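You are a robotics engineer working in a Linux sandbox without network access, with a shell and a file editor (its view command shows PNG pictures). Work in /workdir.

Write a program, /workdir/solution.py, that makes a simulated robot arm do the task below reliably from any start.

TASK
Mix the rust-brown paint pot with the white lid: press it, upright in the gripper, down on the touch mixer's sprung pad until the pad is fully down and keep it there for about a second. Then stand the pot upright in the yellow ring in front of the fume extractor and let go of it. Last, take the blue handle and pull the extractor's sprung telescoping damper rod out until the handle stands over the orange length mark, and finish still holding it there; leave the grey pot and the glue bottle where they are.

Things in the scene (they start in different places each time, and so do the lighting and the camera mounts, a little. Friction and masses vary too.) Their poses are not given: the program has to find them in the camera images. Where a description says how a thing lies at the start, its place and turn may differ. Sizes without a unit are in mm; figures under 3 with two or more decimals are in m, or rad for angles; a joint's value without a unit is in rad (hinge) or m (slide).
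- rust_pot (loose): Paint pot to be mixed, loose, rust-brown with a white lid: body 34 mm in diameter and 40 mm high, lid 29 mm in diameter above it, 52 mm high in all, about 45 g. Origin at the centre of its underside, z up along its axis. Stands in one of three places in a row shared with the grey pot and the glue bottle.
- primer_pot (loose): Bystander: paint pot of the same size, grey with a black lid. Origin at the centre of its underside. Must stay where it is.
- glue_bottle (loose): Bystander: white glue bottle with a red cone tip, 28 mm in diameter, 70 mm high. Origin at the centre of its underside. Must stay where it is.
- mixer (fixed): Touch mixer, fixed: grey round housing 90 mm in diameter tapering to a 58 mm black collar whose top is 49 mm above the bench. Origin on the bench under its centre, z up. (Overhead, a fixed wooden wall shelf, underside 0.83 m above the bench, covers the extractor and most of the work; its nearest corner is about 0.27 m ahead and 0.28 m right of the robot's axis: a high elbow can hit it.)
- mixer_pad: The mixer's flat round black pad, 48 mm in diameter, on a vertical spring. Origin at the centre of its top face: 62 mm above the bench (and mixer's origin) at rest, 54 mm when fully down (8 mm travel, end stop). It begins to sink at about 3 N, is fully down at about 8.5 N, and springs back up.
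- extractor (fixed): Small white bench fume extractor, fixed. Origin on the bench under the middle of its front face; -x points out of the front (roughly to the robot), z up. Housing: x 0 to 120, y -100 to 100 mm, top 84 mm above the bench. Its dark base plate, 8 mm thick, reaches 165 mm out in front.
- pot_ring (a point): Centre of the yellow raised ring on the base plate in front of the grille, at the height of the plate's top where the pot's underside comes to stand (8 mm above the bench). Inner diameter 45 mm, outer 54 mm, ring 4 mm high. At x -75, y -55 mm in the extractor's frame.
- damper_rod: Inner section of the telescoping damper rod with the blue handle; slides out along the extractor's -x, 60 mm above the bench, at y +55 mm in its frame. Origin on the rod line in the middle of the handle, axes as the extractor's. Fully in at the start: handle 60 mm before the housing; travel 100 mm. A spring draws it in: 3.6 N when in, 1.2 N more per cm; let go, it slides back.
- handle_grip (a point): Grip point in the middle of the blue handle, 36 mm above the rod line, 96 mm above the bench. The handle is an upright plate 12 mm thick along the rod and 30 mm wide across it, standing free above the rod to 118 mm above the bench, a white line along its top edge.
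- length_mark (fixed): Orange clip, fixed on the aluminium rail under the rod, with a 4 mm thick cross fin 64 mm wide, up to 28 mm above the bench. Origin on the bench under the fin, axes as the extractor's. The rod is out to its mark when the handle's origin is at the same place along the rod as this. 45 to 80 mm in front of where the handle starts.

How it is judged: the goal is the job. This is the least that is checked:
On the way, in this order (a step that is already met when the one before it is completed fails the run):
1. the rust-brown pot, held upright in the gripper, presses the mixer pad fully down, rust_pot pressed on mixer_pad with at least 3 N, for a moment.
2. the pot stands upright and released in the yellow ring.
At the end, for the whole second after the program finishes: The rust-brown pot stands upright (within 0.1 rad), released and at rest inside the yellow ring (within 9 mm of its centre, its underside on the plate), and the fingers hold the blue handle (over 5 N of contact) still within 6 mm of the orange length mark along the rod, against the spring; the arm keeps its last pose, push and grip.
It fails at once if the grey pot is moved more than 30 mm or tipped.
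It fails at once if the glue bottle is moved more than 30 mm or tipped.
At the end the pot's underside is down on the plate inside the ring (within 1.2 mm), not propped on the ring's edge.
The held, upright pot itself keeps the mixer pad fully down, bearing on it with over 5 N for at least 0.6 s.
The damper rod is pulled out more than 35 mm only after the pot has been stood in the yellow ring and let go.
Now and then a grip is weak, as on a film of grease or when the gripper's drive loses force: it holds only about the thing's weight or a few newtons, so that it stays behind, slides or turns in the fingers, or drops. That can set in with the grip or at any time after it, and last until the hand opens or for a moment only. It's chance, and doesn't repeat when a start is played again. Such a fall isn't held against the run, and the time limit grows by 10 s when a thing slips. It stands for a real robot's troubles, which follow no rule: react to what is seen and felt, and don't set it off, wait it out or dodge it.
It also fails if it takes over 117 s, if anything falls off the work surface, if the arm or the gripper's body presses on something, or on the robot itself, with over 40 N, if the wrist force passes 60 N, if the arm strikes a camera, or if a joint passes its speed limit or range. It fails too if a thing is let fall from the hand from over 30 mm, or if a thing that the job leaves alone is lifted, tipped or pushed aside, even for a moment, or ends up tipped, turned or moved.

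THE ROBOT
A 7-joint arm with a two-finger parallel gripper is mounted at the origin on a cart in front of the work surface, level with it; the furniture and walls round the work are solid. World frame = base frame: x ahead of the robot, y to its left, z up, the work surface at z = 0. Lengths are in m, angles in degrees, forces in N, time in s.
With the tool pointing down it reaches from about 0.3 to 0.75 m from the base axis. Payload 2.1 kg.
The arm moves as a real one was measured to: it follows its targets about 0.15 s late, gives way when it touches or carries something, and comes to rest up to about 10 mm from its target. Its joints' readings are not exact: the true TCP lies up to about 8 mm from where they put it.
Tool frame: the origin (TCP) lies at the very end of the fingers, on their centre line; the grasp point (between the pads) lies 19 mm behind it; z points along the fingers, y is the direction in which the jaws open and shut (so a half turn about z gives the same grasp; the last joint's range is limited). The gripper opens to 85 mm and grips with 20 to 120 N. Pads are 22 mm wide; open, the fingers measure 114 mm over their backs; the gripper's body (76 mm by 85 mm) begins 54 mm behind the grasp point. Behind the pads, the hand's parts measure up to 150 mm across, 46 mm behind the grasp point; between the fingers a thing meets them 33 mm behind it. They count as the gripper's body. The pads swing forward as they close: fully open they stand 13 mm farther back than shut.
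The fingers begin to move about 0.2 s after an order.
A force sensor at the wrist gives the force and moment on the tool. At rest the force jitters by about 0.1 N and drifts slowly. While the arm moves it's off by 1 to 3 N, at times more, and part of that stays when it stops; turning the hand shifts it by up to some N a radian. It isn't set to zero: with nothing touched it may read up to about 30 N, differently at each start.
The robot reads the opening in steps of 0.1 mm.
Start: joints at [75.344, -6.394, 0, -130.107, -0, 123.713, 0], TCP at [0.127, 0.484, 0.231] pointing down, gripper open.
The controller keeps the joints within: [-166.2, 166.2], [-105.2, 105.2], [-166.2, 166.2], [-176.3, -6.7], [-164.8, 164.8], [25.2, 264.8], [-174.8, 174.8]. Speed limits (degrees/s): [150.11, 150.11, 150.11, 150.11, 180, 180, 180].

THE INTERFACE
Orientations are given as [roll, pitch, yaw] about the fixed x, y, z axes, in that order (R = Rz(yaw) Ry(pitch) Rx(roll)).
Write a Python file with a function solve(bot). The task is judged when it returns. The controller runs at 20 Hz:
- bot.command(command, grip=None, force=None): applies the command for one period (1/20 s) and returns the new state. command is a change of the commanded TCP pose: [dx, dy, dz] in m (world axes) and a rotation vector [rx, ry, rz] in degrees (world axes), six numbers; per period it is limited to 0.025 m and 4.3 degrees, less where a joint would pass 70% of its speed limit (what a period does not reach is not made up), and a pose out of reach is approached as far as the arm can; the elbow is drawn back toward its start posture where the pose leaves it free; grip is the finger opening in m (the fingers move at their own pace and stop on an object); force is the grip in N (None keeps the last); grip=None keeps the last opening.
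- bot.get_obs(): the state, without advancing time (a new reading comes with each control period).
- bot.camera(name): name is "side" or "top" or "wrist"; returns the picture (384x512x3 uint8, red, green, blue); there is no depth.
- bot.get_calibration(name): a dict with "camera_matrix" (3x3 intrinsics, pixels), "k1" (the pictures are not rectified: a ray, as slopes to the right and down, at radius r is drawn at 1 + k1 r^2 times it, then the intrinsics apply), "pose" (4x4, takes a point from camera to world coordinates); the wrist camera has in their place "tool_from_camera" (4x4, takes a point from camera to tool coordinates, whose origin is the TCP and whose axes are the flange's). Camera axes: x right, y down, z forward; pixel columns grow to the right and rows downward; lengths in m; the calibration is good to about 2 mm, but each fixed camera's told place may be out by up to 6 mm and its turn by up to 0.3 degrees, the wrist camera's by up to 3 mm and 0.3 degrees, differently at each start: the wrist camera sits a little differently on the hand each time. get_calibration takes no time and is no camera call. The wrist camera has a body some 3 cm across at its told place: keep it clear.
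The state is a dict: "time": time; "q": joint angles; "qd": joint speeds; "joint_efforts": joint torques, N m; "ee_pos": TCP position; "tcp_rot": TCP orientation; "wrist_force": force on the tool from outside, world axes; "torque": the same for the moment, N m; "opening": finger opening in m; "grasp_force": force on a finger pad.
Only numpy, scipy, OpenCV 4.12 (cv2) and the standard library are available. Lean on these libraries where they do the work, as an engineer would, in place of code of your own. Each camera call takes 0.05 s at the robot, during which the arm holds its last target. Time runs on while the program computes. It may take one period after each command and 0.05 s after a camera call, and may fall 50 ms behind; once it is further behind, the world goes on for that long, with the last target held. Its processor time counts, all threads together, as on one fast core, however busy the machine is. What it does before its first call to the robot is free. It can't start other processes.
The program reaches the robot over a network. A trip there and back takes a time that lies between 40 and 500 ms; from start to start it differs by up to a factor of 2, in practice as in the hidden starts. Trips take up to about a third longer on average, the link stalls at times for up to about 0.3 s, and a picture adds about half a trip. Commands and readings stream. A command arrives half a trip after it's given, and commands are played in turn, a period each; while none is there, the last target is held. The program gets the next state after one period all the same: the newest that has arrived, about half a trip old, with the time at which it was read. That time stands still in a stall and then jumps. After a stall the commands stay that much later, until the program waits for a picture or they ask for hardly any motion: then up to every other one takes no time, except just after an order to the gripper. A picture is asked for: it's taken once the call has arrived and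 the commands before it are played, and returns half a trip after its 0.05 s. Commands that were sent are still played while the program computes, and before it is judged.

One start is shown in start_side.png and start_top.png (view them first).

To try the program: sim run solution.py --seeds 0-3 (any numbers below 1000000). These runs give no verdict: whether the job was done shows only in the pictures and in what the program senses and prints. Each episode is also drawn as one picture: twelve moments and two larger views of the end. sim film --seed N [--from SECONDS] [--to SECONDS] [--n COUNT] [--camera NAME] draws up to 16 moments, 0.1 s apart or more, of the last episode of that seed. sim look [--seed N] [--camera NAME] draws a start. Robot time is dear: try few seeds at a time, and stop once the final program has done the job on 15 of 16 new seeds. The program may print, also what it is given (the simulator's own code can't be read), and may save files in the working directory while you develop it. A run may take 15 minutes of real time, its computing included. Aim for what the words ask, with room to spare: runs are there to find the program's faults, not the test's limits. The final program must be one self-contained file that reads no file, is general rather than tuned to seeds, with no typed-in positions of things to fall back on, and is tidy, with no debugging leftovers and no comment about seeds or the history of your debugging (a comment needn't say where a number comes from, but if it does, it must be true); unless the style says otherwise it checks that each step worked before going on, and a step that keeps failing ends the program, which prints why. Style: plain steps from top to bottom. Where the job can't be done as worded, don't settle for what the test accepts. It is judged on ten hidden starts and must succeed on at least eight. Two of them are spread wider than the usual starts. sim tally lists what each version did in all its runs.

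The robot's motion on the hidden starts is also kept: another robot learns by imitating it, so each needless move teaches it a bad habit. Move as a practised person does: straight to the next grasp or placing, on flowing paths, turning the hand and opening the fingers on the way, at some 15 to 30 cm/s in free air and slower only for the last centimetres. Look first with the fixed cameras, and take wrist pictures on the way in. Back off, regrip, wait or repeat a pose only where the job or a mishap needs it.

View /workdir/start_side.png

View /workdir/start_top.png

```bash
cd /workdir; ls -la; sim --help; sim run --help; sim look --help; sim film --help; nproc; python3 -V
```

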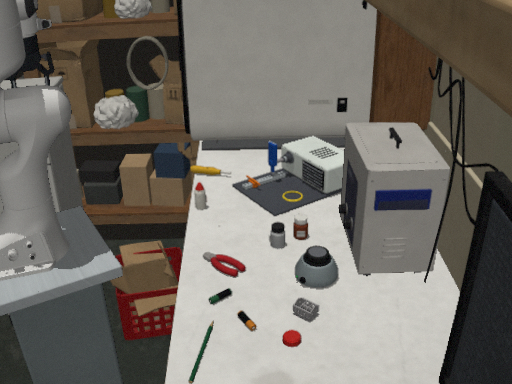

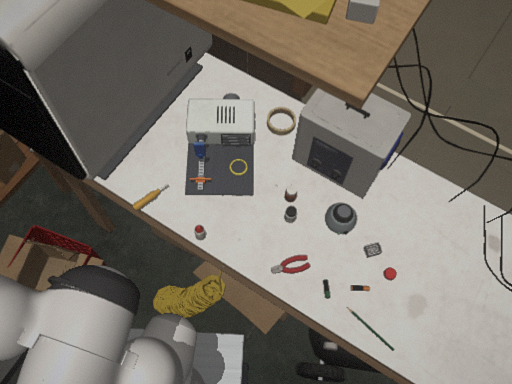

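```text
total 648
drwxr-xr-x  3 agent agent   4096 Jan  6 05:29 .
drwxr-xr-x 23 root  root    4096 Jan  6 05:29 ..
drwxr-xr-x  2 agent agent   4096 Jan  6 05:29 pics
-rw-r--r--  1 agent agent 311854 Jan  1  1970 start_side.png
-rw-r--r--  1 agent agent 332248 Jan  1  1970 start_top.png
usage: sim [-h] {run,look,film,tally} ...

positional arguments:
  {run,look,film,tally}

options:
  -h, --help            show this help message and exit
usage: sim run [-h] [--seeds SEEDS] [--film] program

positional arguments:
  program

options:
  -h, --help     show this help message and exit
  --seeds SEEDS
  --film
usage: sim look [-h] [--seed SEED] [--camera CAMERA]

options:
  -h, --help       show this help message and exit
  --seed SEED
  --camera CAMERA
usage: sim film [-h] [--seed SEED] [--from START] [--to STOP] [--n N]
                [--camera CAMERA]

options:
  -h, --help       show this help message and exit
  --seed SEED
  --from START
  --to STOP
  --n N
  --camera CAMERA
4
Python 3.13.15
```

```bash
cd /workdir; for s in 0 1 2 3; do sim look --seed $s; done; sim look --seed 0 --camera wrist; ls pics; sim tally
```

```text
picture: /workdir/pics/look_1.png
picture: /workdir/pics/look_2.png
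picture: /workdir/pics/look_3.png
picture: /workdir/pics/look_4.png
picture: /workdir/pics/look_5.png
look_1.png
look_2.png
look_3.png
look_4.png
look_5.png
no runs yet
```

View /workdir/pics/look_1.png

View /workdir/pics/look_2.png

View /workdir/pics/look_3.png

View /workdir/pics/look_5.png

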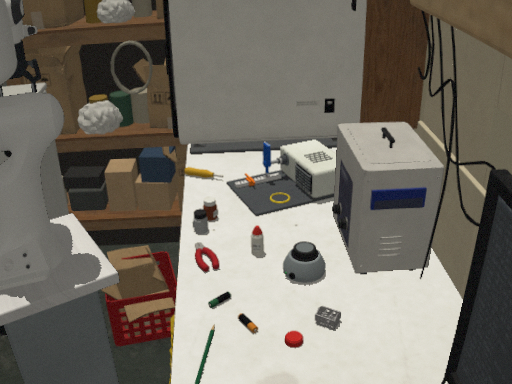

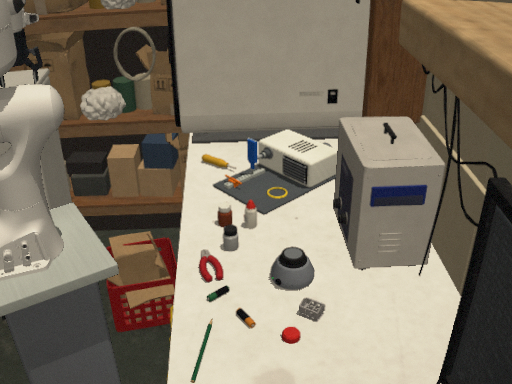

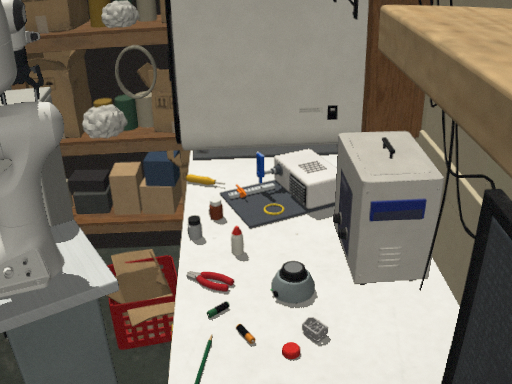

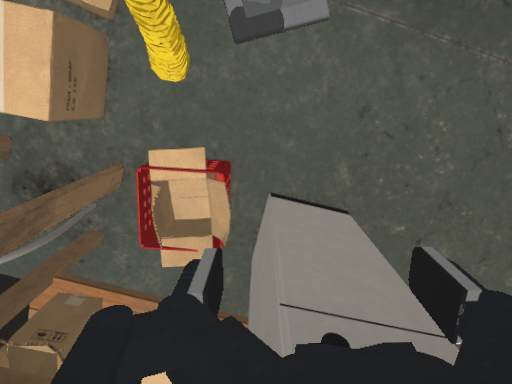

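```bash
cd /workdir; mkdir -p data; cat > probe.py <<'E'
import numpy as np, cv2, pickle, glob
def solve(bot):
    n=len(glob.glob('data/p_*.pkl'))
    d={'obs':bot.get_obs()}
    for c in ('side','top','wrist'):
        d[c+'_cal']=bot.get_calibration(c)
    for c in ('side','top'):
        d[c]=bot.camera(c)
    d['obs2']=bot.get_obs()
    key='%d'%(abs(np.array(d['top_cal']['pose'])[0,3])*1e7)
    pickle.dump(d,open('data/p_%s.pkl'%key,'wb'))
    print(key, d['obs2']['time'])
    if n==0:
        print({k:v for k,v in d.items() if k not in('side','top')})
E
sim run probe.py --seeds 0-11; ls data; sim tally
```

```text
seed 0: ran (2.51 s)
  peaks (forces smoothed over 0.04 s; joint_speed as a share of its limit): {'wrist_N': 0.04, 'joint_speed': 0.0}
  printed:
    375629 1.0083
    {'obs': {'time': 0.0, 'q': array([ 7.53425529e+01, -6.43907727e+00,  2.68896228e-03, -1.30163783e+02,
           -5.02316530e-06,  1.23702770e+02,  2.65375926e-03]), 'qd': array([-0.10097448, -0.03218028, -0.06577935,  0.01366879,  0.06068438,
            0.14019602,  0.03282513]), 'joint_efforts': array([-1.76848274e-02, -2.67307780e+01, -8.99990176e-02,  2.29332999e+01,
            6.60416818e-01,  2.42699059e+00, -1.20935620e-02]), 'ee_pos': array([0.12640072, 0.4833628 , 0.23124347]), 'tcp_rot': array([1.79999693e+02, 2.19353703e-02, 7.53425739e+01]), 'wrist_force': array([  3.76388222,   7.31843508, -12.26375294]), 'torque': array([ 0.19128855, -0.23826919, -0.08551715]), 'grasp_force': 0.0, 'opening': 0.085386}, 'side_cal': {'camera_matrix': array([[559.56339885,   0.        , 255.88721448],
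           [  0.        , 559.56339885, 193.96224475],
           [  0.        ,   0.        ,   1.        ]]), 'k1': -0.20981061319489078, 'pose': array([[ 0.82443701, -0.28386693,  0.48961535, -0.14277146],
           [-0.56556226, -0.38105762,  0.73139211, -1.13784378],
           [-0.02104638, -0.87989468, -0.47470243,  0.70756408],
           [ 0.        ,  0.        ,  0.        ,  1.        ]])}, 'top_cal': {'camera_matrix': array([[493.91914701,   0.        , 248.30843206],
           [  0.        , 493.91914701, 193.80368739],
           [  0.        ,   0.        ,   1.        ]]), 'k1': -0.04316890474094327, 'pose': array([[ 0.02635914, -0.90603379,  0.42238367, -0.03756297],
           [-0.9996496 , -0.02491434,  0.00894132, -0.16417119],
           [ 0.00242227, -0.42247135, -0.90637304,  1.27610004],
           [ 0.        ,  0.        ,  0.        ,  1.        ]])}, 'wrist_cal': {'camera_matrix': array([[317.10312711,   0.        , 265.8583729 ],
           [  0.        , 317.10312711, 191.81330741],
           [  0.        ,   0.        ,   1.        ]]), 'k1': -0.03306655275737151, 'tool_from_camera': array([[ 6.58312985e-05,  9.61257257e-01,  2.75652829e-01,
            -6.99104700e-02],
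           [-9.99999997e-01,  5.19617320e-05,  5.76185138e-05,
             2.22040820e-02],
           [ 4.10628161e-05, -2.75652832e-01,  9.61257257e-01,
            -1.43750424e-01],
           [ 0.00000000e+00,  0.00000000e+00,  0.00000000e+00,
             1.00000000e+00]])}, 'obs2': {'time': 1.0083, 'q': array([ 7.53446593e+01, -6.43810218e+00, -1.17758713e-03, -1.30163138e+02,
           -1.01986312e-03,  1.23707389e+02,  6.01250656e-04]), 'qd': array([ 0.06017242, -0.07627746, -0.0967688 , -0.04438978, -0.02361385,
           -0.04194356, -0.08164675]), 'joint_efforts': array([-9.82937646e-03, -2.67015287e+01, -1.06140536e-01,  2.29093471e+01,
            6.81859463e-01,  2.42851285e+00, -3.62751553e-02]), 'ee_pos': array([0.12642427, 0.48338317, 0.23124716]), 'tcp_rot': array([1.79999284e+02, 1.76461991e-02, 7.53434539e+01]), 'wrist_force': array([  3.81001248,   7.31180273, -12.33920379]), 'torque': array([ 0.1899593 , -0.24265529, -0.08688309]), 'grasp_force': 0.0, 'opening': 0.085386}}
seed 1: ran (2.38 s)
  peaks (forces smoothed over 0.04 s; joint_speed as a share of its limit): {'wrist_N': 0.04, 'joint_speed': 0.0}
  printed:
    377867 0.9417
    {'obs': {'time': 0.0, 'q': array([ 7.53442528e+01, -6.43751947e+00,  3.18403781e-04, -1.30165475e+02,
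            4.75156811e-04,  1.23707266e+02, -7.06071117e-04]), 'qd': array([-0.08707556,  0.00311798,  0.11555897,  0.09589408,  0.0726153 ,
            0.06804981,  0.06005563]), 'joint_efforts': array([-1.52290476e-02, -2.67125047e+01, -8.12143598e-02,  2.29550523e+01,
            6.76694472e-01,  2.43400883e+00, -1.23796733e-02]), 'ee_pos': array([0.126406  , 0.48336834, 0.23122341]), 'tcp_rot': array([-1.79999640e+02,  2.06890412e-02,  7.53450115e+01]), 'wrist_force': array([ 1.11311328, -6.91680617, -3.16075375]), 'torque': array([-0.07861869,  0.0120417 , -0.07149552]), 'grasp_force': 0.0, 'opening': 0.085386}, 'side_cal': {'camera_matrix': array([[559.56339885,   0.        , 255.88721448],
           [  0.        , 559.56339885, 193.96224475],
           [  0.        ,   0.        ,   1.        ]]), 'k1': -0.20981061319489078, 'pose': array([[ 0.83092689, -0.28709372,  0.47658965, -0.12518916],
           [-0.5563085 , -0.41481702,  0.72003312, -1.13285218],
           [-0.00901949, -0.86342576, -0.50439529,  0.73076665],
           [ 0.        ,  0.        ,  0.        ,  1.        ]])}, 'top_cal': {'camera_matrix': array([[493.91914701,   0.        , 248.30843206],
           [  0.        , 493.91914701, 193.80368739],
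           [  0.        ,   0.        ,   1.        ]]), 'k1': -0.04316890474094327, 'pose': array([[-0.01379541, -0.91589323,  0.40118484, -0.03778674],
           [-0.99984127,  0.01715972,  0.00479392, -0.17486178],
           [-0.01127494, -0.40105502, -0.91598458,  1.27161629],
           [ 0.        ,  0.        ,  0.        ,  1.        ]])}, 'wrist_cal': {'camera_matrix': array([[317.10312711,   0.        , 265.8583729 ],
           [  0.        , 317.10312711, 191.81330741],
           [  0.        ,   0.        ,   1.        ]]), 'k1': -0.03306655275737151, 'tool_from_camera': array([[ 6.58312985e-05,  9.61257257e-01,  2.75652829e-01,
            -6.99101362e-02],
           [-9.99999997e-01,  5.19617320e-05,  5.76185138e-05,
             2.22006272e-02],
           [ 4.10628161e-05, -2.75652832e-01,  9.61257257e-01,
            -1.43751096e-01],
           [ 0.00000000e+00,  0.00000000e+00,  0.00000000e+00,
             1.00000000e+00]])}, 'obs2': {'time': 0.9417, 'q': array([ 7.53442590e+01, -6.43564278e+00,  4.14082633e-04, -1.30164849e+02,
            5.82484126e-04,  1.23706404e+02,  1.09275407e-03]), 'qd': array([-0.11657891, -0.09065635, -0.06762265, -0.03717331,  0.0165346 ,
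            0.07131915,  0.05460745]), 'joint_efforts': array([  0.03294857, -26.72004288,  -0.10579164,  22.92920061,
             0.65665881,   2.4396342 ,  -0.04308231]), 'ee_pos': array([0.12640409, 0.48336582, 0.23121067]), 'tcp_rot': array([-1.79999562e+02,  2.28024296e-02,  7.53432545e+01]), 'wrist_force': array([ 1.14271618, -6.82181413, -3.17798268]), 'torque': array([-0.07741166,  0.01767064, -0.07030924]), 'grasp_force': 0.0, 'opening': 0.085386}}
seed 2: ran (2.16 s)
  peaks (forces smoothed over 0.04 s; joint_speed as a share of its limit): {'wrist_N': 0.04, 'joint_speed': 0.0}
  printed:
    515148 0.725
    {'obs': {'time': 0.0, 'q': array([ 7.53465407e+01, -6.43746128e+00,  1.41166313e-03, -1.30163941e+02,
           -1.37421317e-03,  1.23708630e+02,  4.26761239e-04]), 'qd': array([ 0.05332248,  0.04104067,  0.06989717, -0.05562362,  0.06088203,
            0.01955233,  0.03067503]), 'joint_efforts': array([-1.80144853e-02, -2.67292776e+01, -1.08525302e-01,  2.29331006e+01,
            6.65422992e-01,  2.42823077e+00, -3.18590617e-02]), 'ee_pos': array([0.12638804, 0.48339158, 0.23123712]), 'tcp_rot': array([1.79998699e+02, 1.78500336e-02, 7.53482793e+01]), 'wrist_force': array([ -0.28066249,  -2.68512315, -10.50843466]), 'torque': array([ 0.07546717,  0.15551958, -0.04314536]), 'grasp_force': 0.0, 'opening': 0.085386}, 'side_cal': {'camera_matrix': array([[559.56339885,   0.        , 255.88721448],
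           [  0.        , 559.56339885, 193.96224475],
           [  0.        ,   0.        ,   1.        ]]), 'k1': -0.20981061319489078, 'pose': array([[ 0.83474103, -0.27117854,  0.47923859, -0.12011008],
           [-0.55037684, -0.38384801,  0.74144861, -1.13790483],
           [-0.01711017, -0.88267939, -0.46966406,  0.72585372],
           [ 0.        ,  0.        ,  0.        ,  1.        ]])}, 'top_cal': {'camera_matrix': array([[493.91914701,   0.        , 248.30843206],
           [  0.        , 493.91914701, 193.80368739],
           [  0.        ,   0.        ,   1.        ]]), 'k1': -0.04316890474094327, 'pose': array([[ 0.00320347, -0.91016282,  0.41423831, -0.05151482],
           [-0.99989989,  0.00279373,  0.01387099, -0.18238635],
           [-0.01378213, -0.41424127, -0.91006276,  1.30048526],
           [ 0.        ,  0.        ,  0.        ,  1.        ]])}, 'wrist_cal': {'camera_matrix': array([[317.10312711,   0.        , 265.8583729 ],
           [  0.        , 317.10312711, 191.81330741],
           [  0.        ,   0.        ,   1.        ]]), 'k1': -0.03306655275737151, 'tool_from_camera': array([[ 6.58312985e-05,  9.61257257e-01,  2.75652829e-01,
            -6.99109329e-02],
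           [-9.99999997e-01,  5.19617320e-05,  5.76185138e-05,
             2.21962044e-02],
           [ 4.10628161e-05, -2.75652832e-01,  9.61257257e-01,
            -1.43752037e-01],
           [ 0.00000000e+00,  0.00000000e+00,  0.00000000e+00,
             1.00000000e+00]])}, 'obs2': {'time': 0.725, 'q': array([ 7.53449237e+01, -6.43972369e+00,  1.63417465e-03, -1.30163764e+02,
            1.79964831e-04,  1.23707472e+02, -7.31099158e-04]), 'qd': array([ 0.03776236, -0.04755092, -0.03754053,  0.03968867, -0.12789291,
            0.01751809, -0.06558481]), 'joint_efforts': array([-4.14484905e-03, -2.67018566e+01, -9.62555606e-02,  2.29600093e+01,
            6.56764041e-01,  2.42299094e+00, -3.04828851e-02]), 'ee_pos': array([0.12639493, 0.48338943, 0.23125647]), 'tcp_rot': array([1.79999967e+02, 1.65679599e-02, 7.53471787e+01]), 'wrist_force': array([ -0.3204385 ,  -2.72637878, -10.576009  ]), 'torque': array([ 0.07138699,  0.14678306, -0.04407869]), 'grasp_force': 0.0, 'opening': 0.085386}}
seed 3: ran (2.63 s)
  peaks (forces smoothed over 0.04 s; joint_speed as a share of its limit): {'wrist_N': 0.04, 'joint_speed': 0.0}
  printed:
    362645 1.125
    {'obs': {'time': 0.0, 'q': array([ 7.53448921e+01, -6.43776714e+00, -2.86113027e-04, -1.30164135e+02,
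            2.76294235e-03,  1.23706371e+02,  9.62764763e-04]), 'qd': array([ 0.00370914,  0.05979937, -0.00581986, -0.03349364,  0.01483353,
           -0.06192827,  0.01828015]), 'joint_efforts': array([ 5.37711595e-04, -2.67214742e+01, -9.89849959e-02,  2.29164124e+01,
            6.64947919e-01,  2.43883707e+00, -8.56595040e-03]), 'ee_pos': array([0.12639995, 0.48337612, 0.23123479]), 'tcp_rot': array([-1.79997670e+02,  1.99967973e-02,  7.53421118e+01]), 'wrist_force': array([ 3.43607849, -0.04670957,  0.25663814]), 'torque': array([-0.00120623, -0.0486352 , -0.03057357]), 'grasp_force': 0.0, 'opening': 0.085386}, 'side_cal': {'camera_matrix': array([[559.56339885,   0.        , 255.88721448],
           [  0.        , 559.56339885, 193.96224475],
           [  0.        ,   0.        ,   1.        ]]), 'k1': -0.20981061319489078, 'pose': array([[ 0.83960473, -0.24218346,  0.48622122, -0.14315747],
           [-0.54249204, -0.4194648 ,  0.72784041, -1.14036156],
           [ 0.02768178, -0.87486939, -0.48356723,  0.72255023],
           [ 0.        ,  0.        ,  0.        ,  1.        ]])}, 'top_cal': {'camera_matrix': array([[493.91914701,   0.        , 248.30843206],
           [  0.        , 493.91914701, 193.80368739],
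           [  0.        ,   0.        ,   1.        ]]), 'k1': -0.04316890474094327, 'pose': array([[ 0.03277494, -0.91331402,  0.40593511, -0.03626451],
           [-0.99946092, -0.02917144,  0.01506297, -0.18281247],
           [-0.00191551, -0.40620996, -0.91377776,  1.29540217],
           [ 0.        ,  0.        ,  0.        ,  1.        ]])}, 'wrist_cal': {'camera_matrix': array([[317.10312711,   0.        , 265.8583729 ],
           [  0.        , 317.10312711, 191.81330741],
           [  0.        ,   0.        ,   1.        ]]), 'k1': -0.03306655275737151, 'tool_from_camera': array([[ 6.58312985e-05,  9.61257257e-01,  2.75652829e-01,
            -6.99096979e-02],
           [-9.99999997e-01,  5.19617320e-05,  5.76185138e-05,
             2.22018026e-02],
           [ 4.10628161e-05, -2.75652832e-01,  9.61257257e-01,
            -1.43750825e-01],
           [ 0.00000000e+00,  0.00000000e+00,  0.00000000e+00,
             1.00000000e+00]])}, 'obs2': {'time': 1.125, 'q': array([ 7.53421220e+01, -6.43875994e+00, -9.52500379e-04, -1.30160681e+02,
           -9.44367073e-04,  1.23706775e+02,  2.79914467e-04]), 'qd': array([ 0.03303396,  0.00277302, -0.00500533, -0.02070823,  0.11373194,
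           -0.0092225 ,  0.08738817]), 'joint_efforts': array([-2.16122540e-02, -2.67421593e+01, -9.72020851e-02,  2.29251890e+01,
            6.60251516e-01,  2.42797714e+00, -4.08580297e-02]), 'ee_pos': array([0.12644775, 0.48339396, 0.23127138]), 'tcp_rot': array([1.79999321e+02, 1.51461570e-02, 7.53414197e+01]), 'wrist_force': array([ 3.50416024, -0.00944744,  0.18054097]), 'torque': array([ 0.00083172, -0.05767215, -0.01805656]), 'grasp_force': 0.0, 'opening': 0.085386}}
seed 4: ran (2.63 s)
  peaks (forces smoothed over 0.04 s; joint_speed as a share of its limit): {'wrist_N': 0.04, 'joint_speed': 0.0}
  printed:
    355966 1.1167
seed 5: ran (2.28 s)
  peaks (forces smoothed over 0.04 s; joint_speed as a share of its limit): {'wrist_N': 0.04, 'joint_speed': 0.0}
  printed:
    611775 0.8583
seed 6: ran (2.47 s)
  peaks (forces smoothed over 0.04 s; joint_speed as a share of its limit): {'wrist_N': 0.04, 'joint_speed': 0.0}
  printed:
    533974 0.95
seed 7: ran (2.78 s)
  peaks (forces smoothed over 0.04 s; joint_speed as a share of its limit): {'wrist_N': 0.04, 'joint_speed': 0.0}
  printed:
    364667 1.275
seed 8: ran (2.91 s)
  peaks (forces smoothed over 0.04 s; joint_speed as a share of its limit): {'wrist_N': 0.04, 'joint_speed': 0.0}
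  printed:
    623058 1.4083
seed 9: ran (2.43 s)
  peaks (forces smoothed over 0.04 s; joint_speed as a share of its limit): {'wrist_N': 0.04, 'joint_speed': 0.0}
  printed:
    635761 0.975
seed 10: ran (2.53 s)
  peaks (forces smoothed over 0.04 s; joint_speed as a share of its limit): {'wrist_N': 0.04, 'joint_speed': 0.0}
  printed:
    485657 1.05
seed 11: ran (2.53 s)
  peaks (forces smoothed over 0.04 s; joint_speed as a share of its limit): {'wrist_N': 0.04, 'joint_speed': 0.0}
  printed:
    602595 1.0667
12 run
p_355966.pkl
p_362645.pkl
p_364667.pkl
p_375629.pkl
p_377867.pkl
p_485657.pkl
p_515148.pkl
p_533974.pkl
p_602595.pkl
p_611775.pkl
p_623058.pkl
p_635761.pkl
version 1, probe.py: 12 runs, on seeds 0-11; peak wrist force 0 N, highest fall 0 mm, largest shift of a thing to be left alone 0 mm
The program as it stands hasn't run.
```

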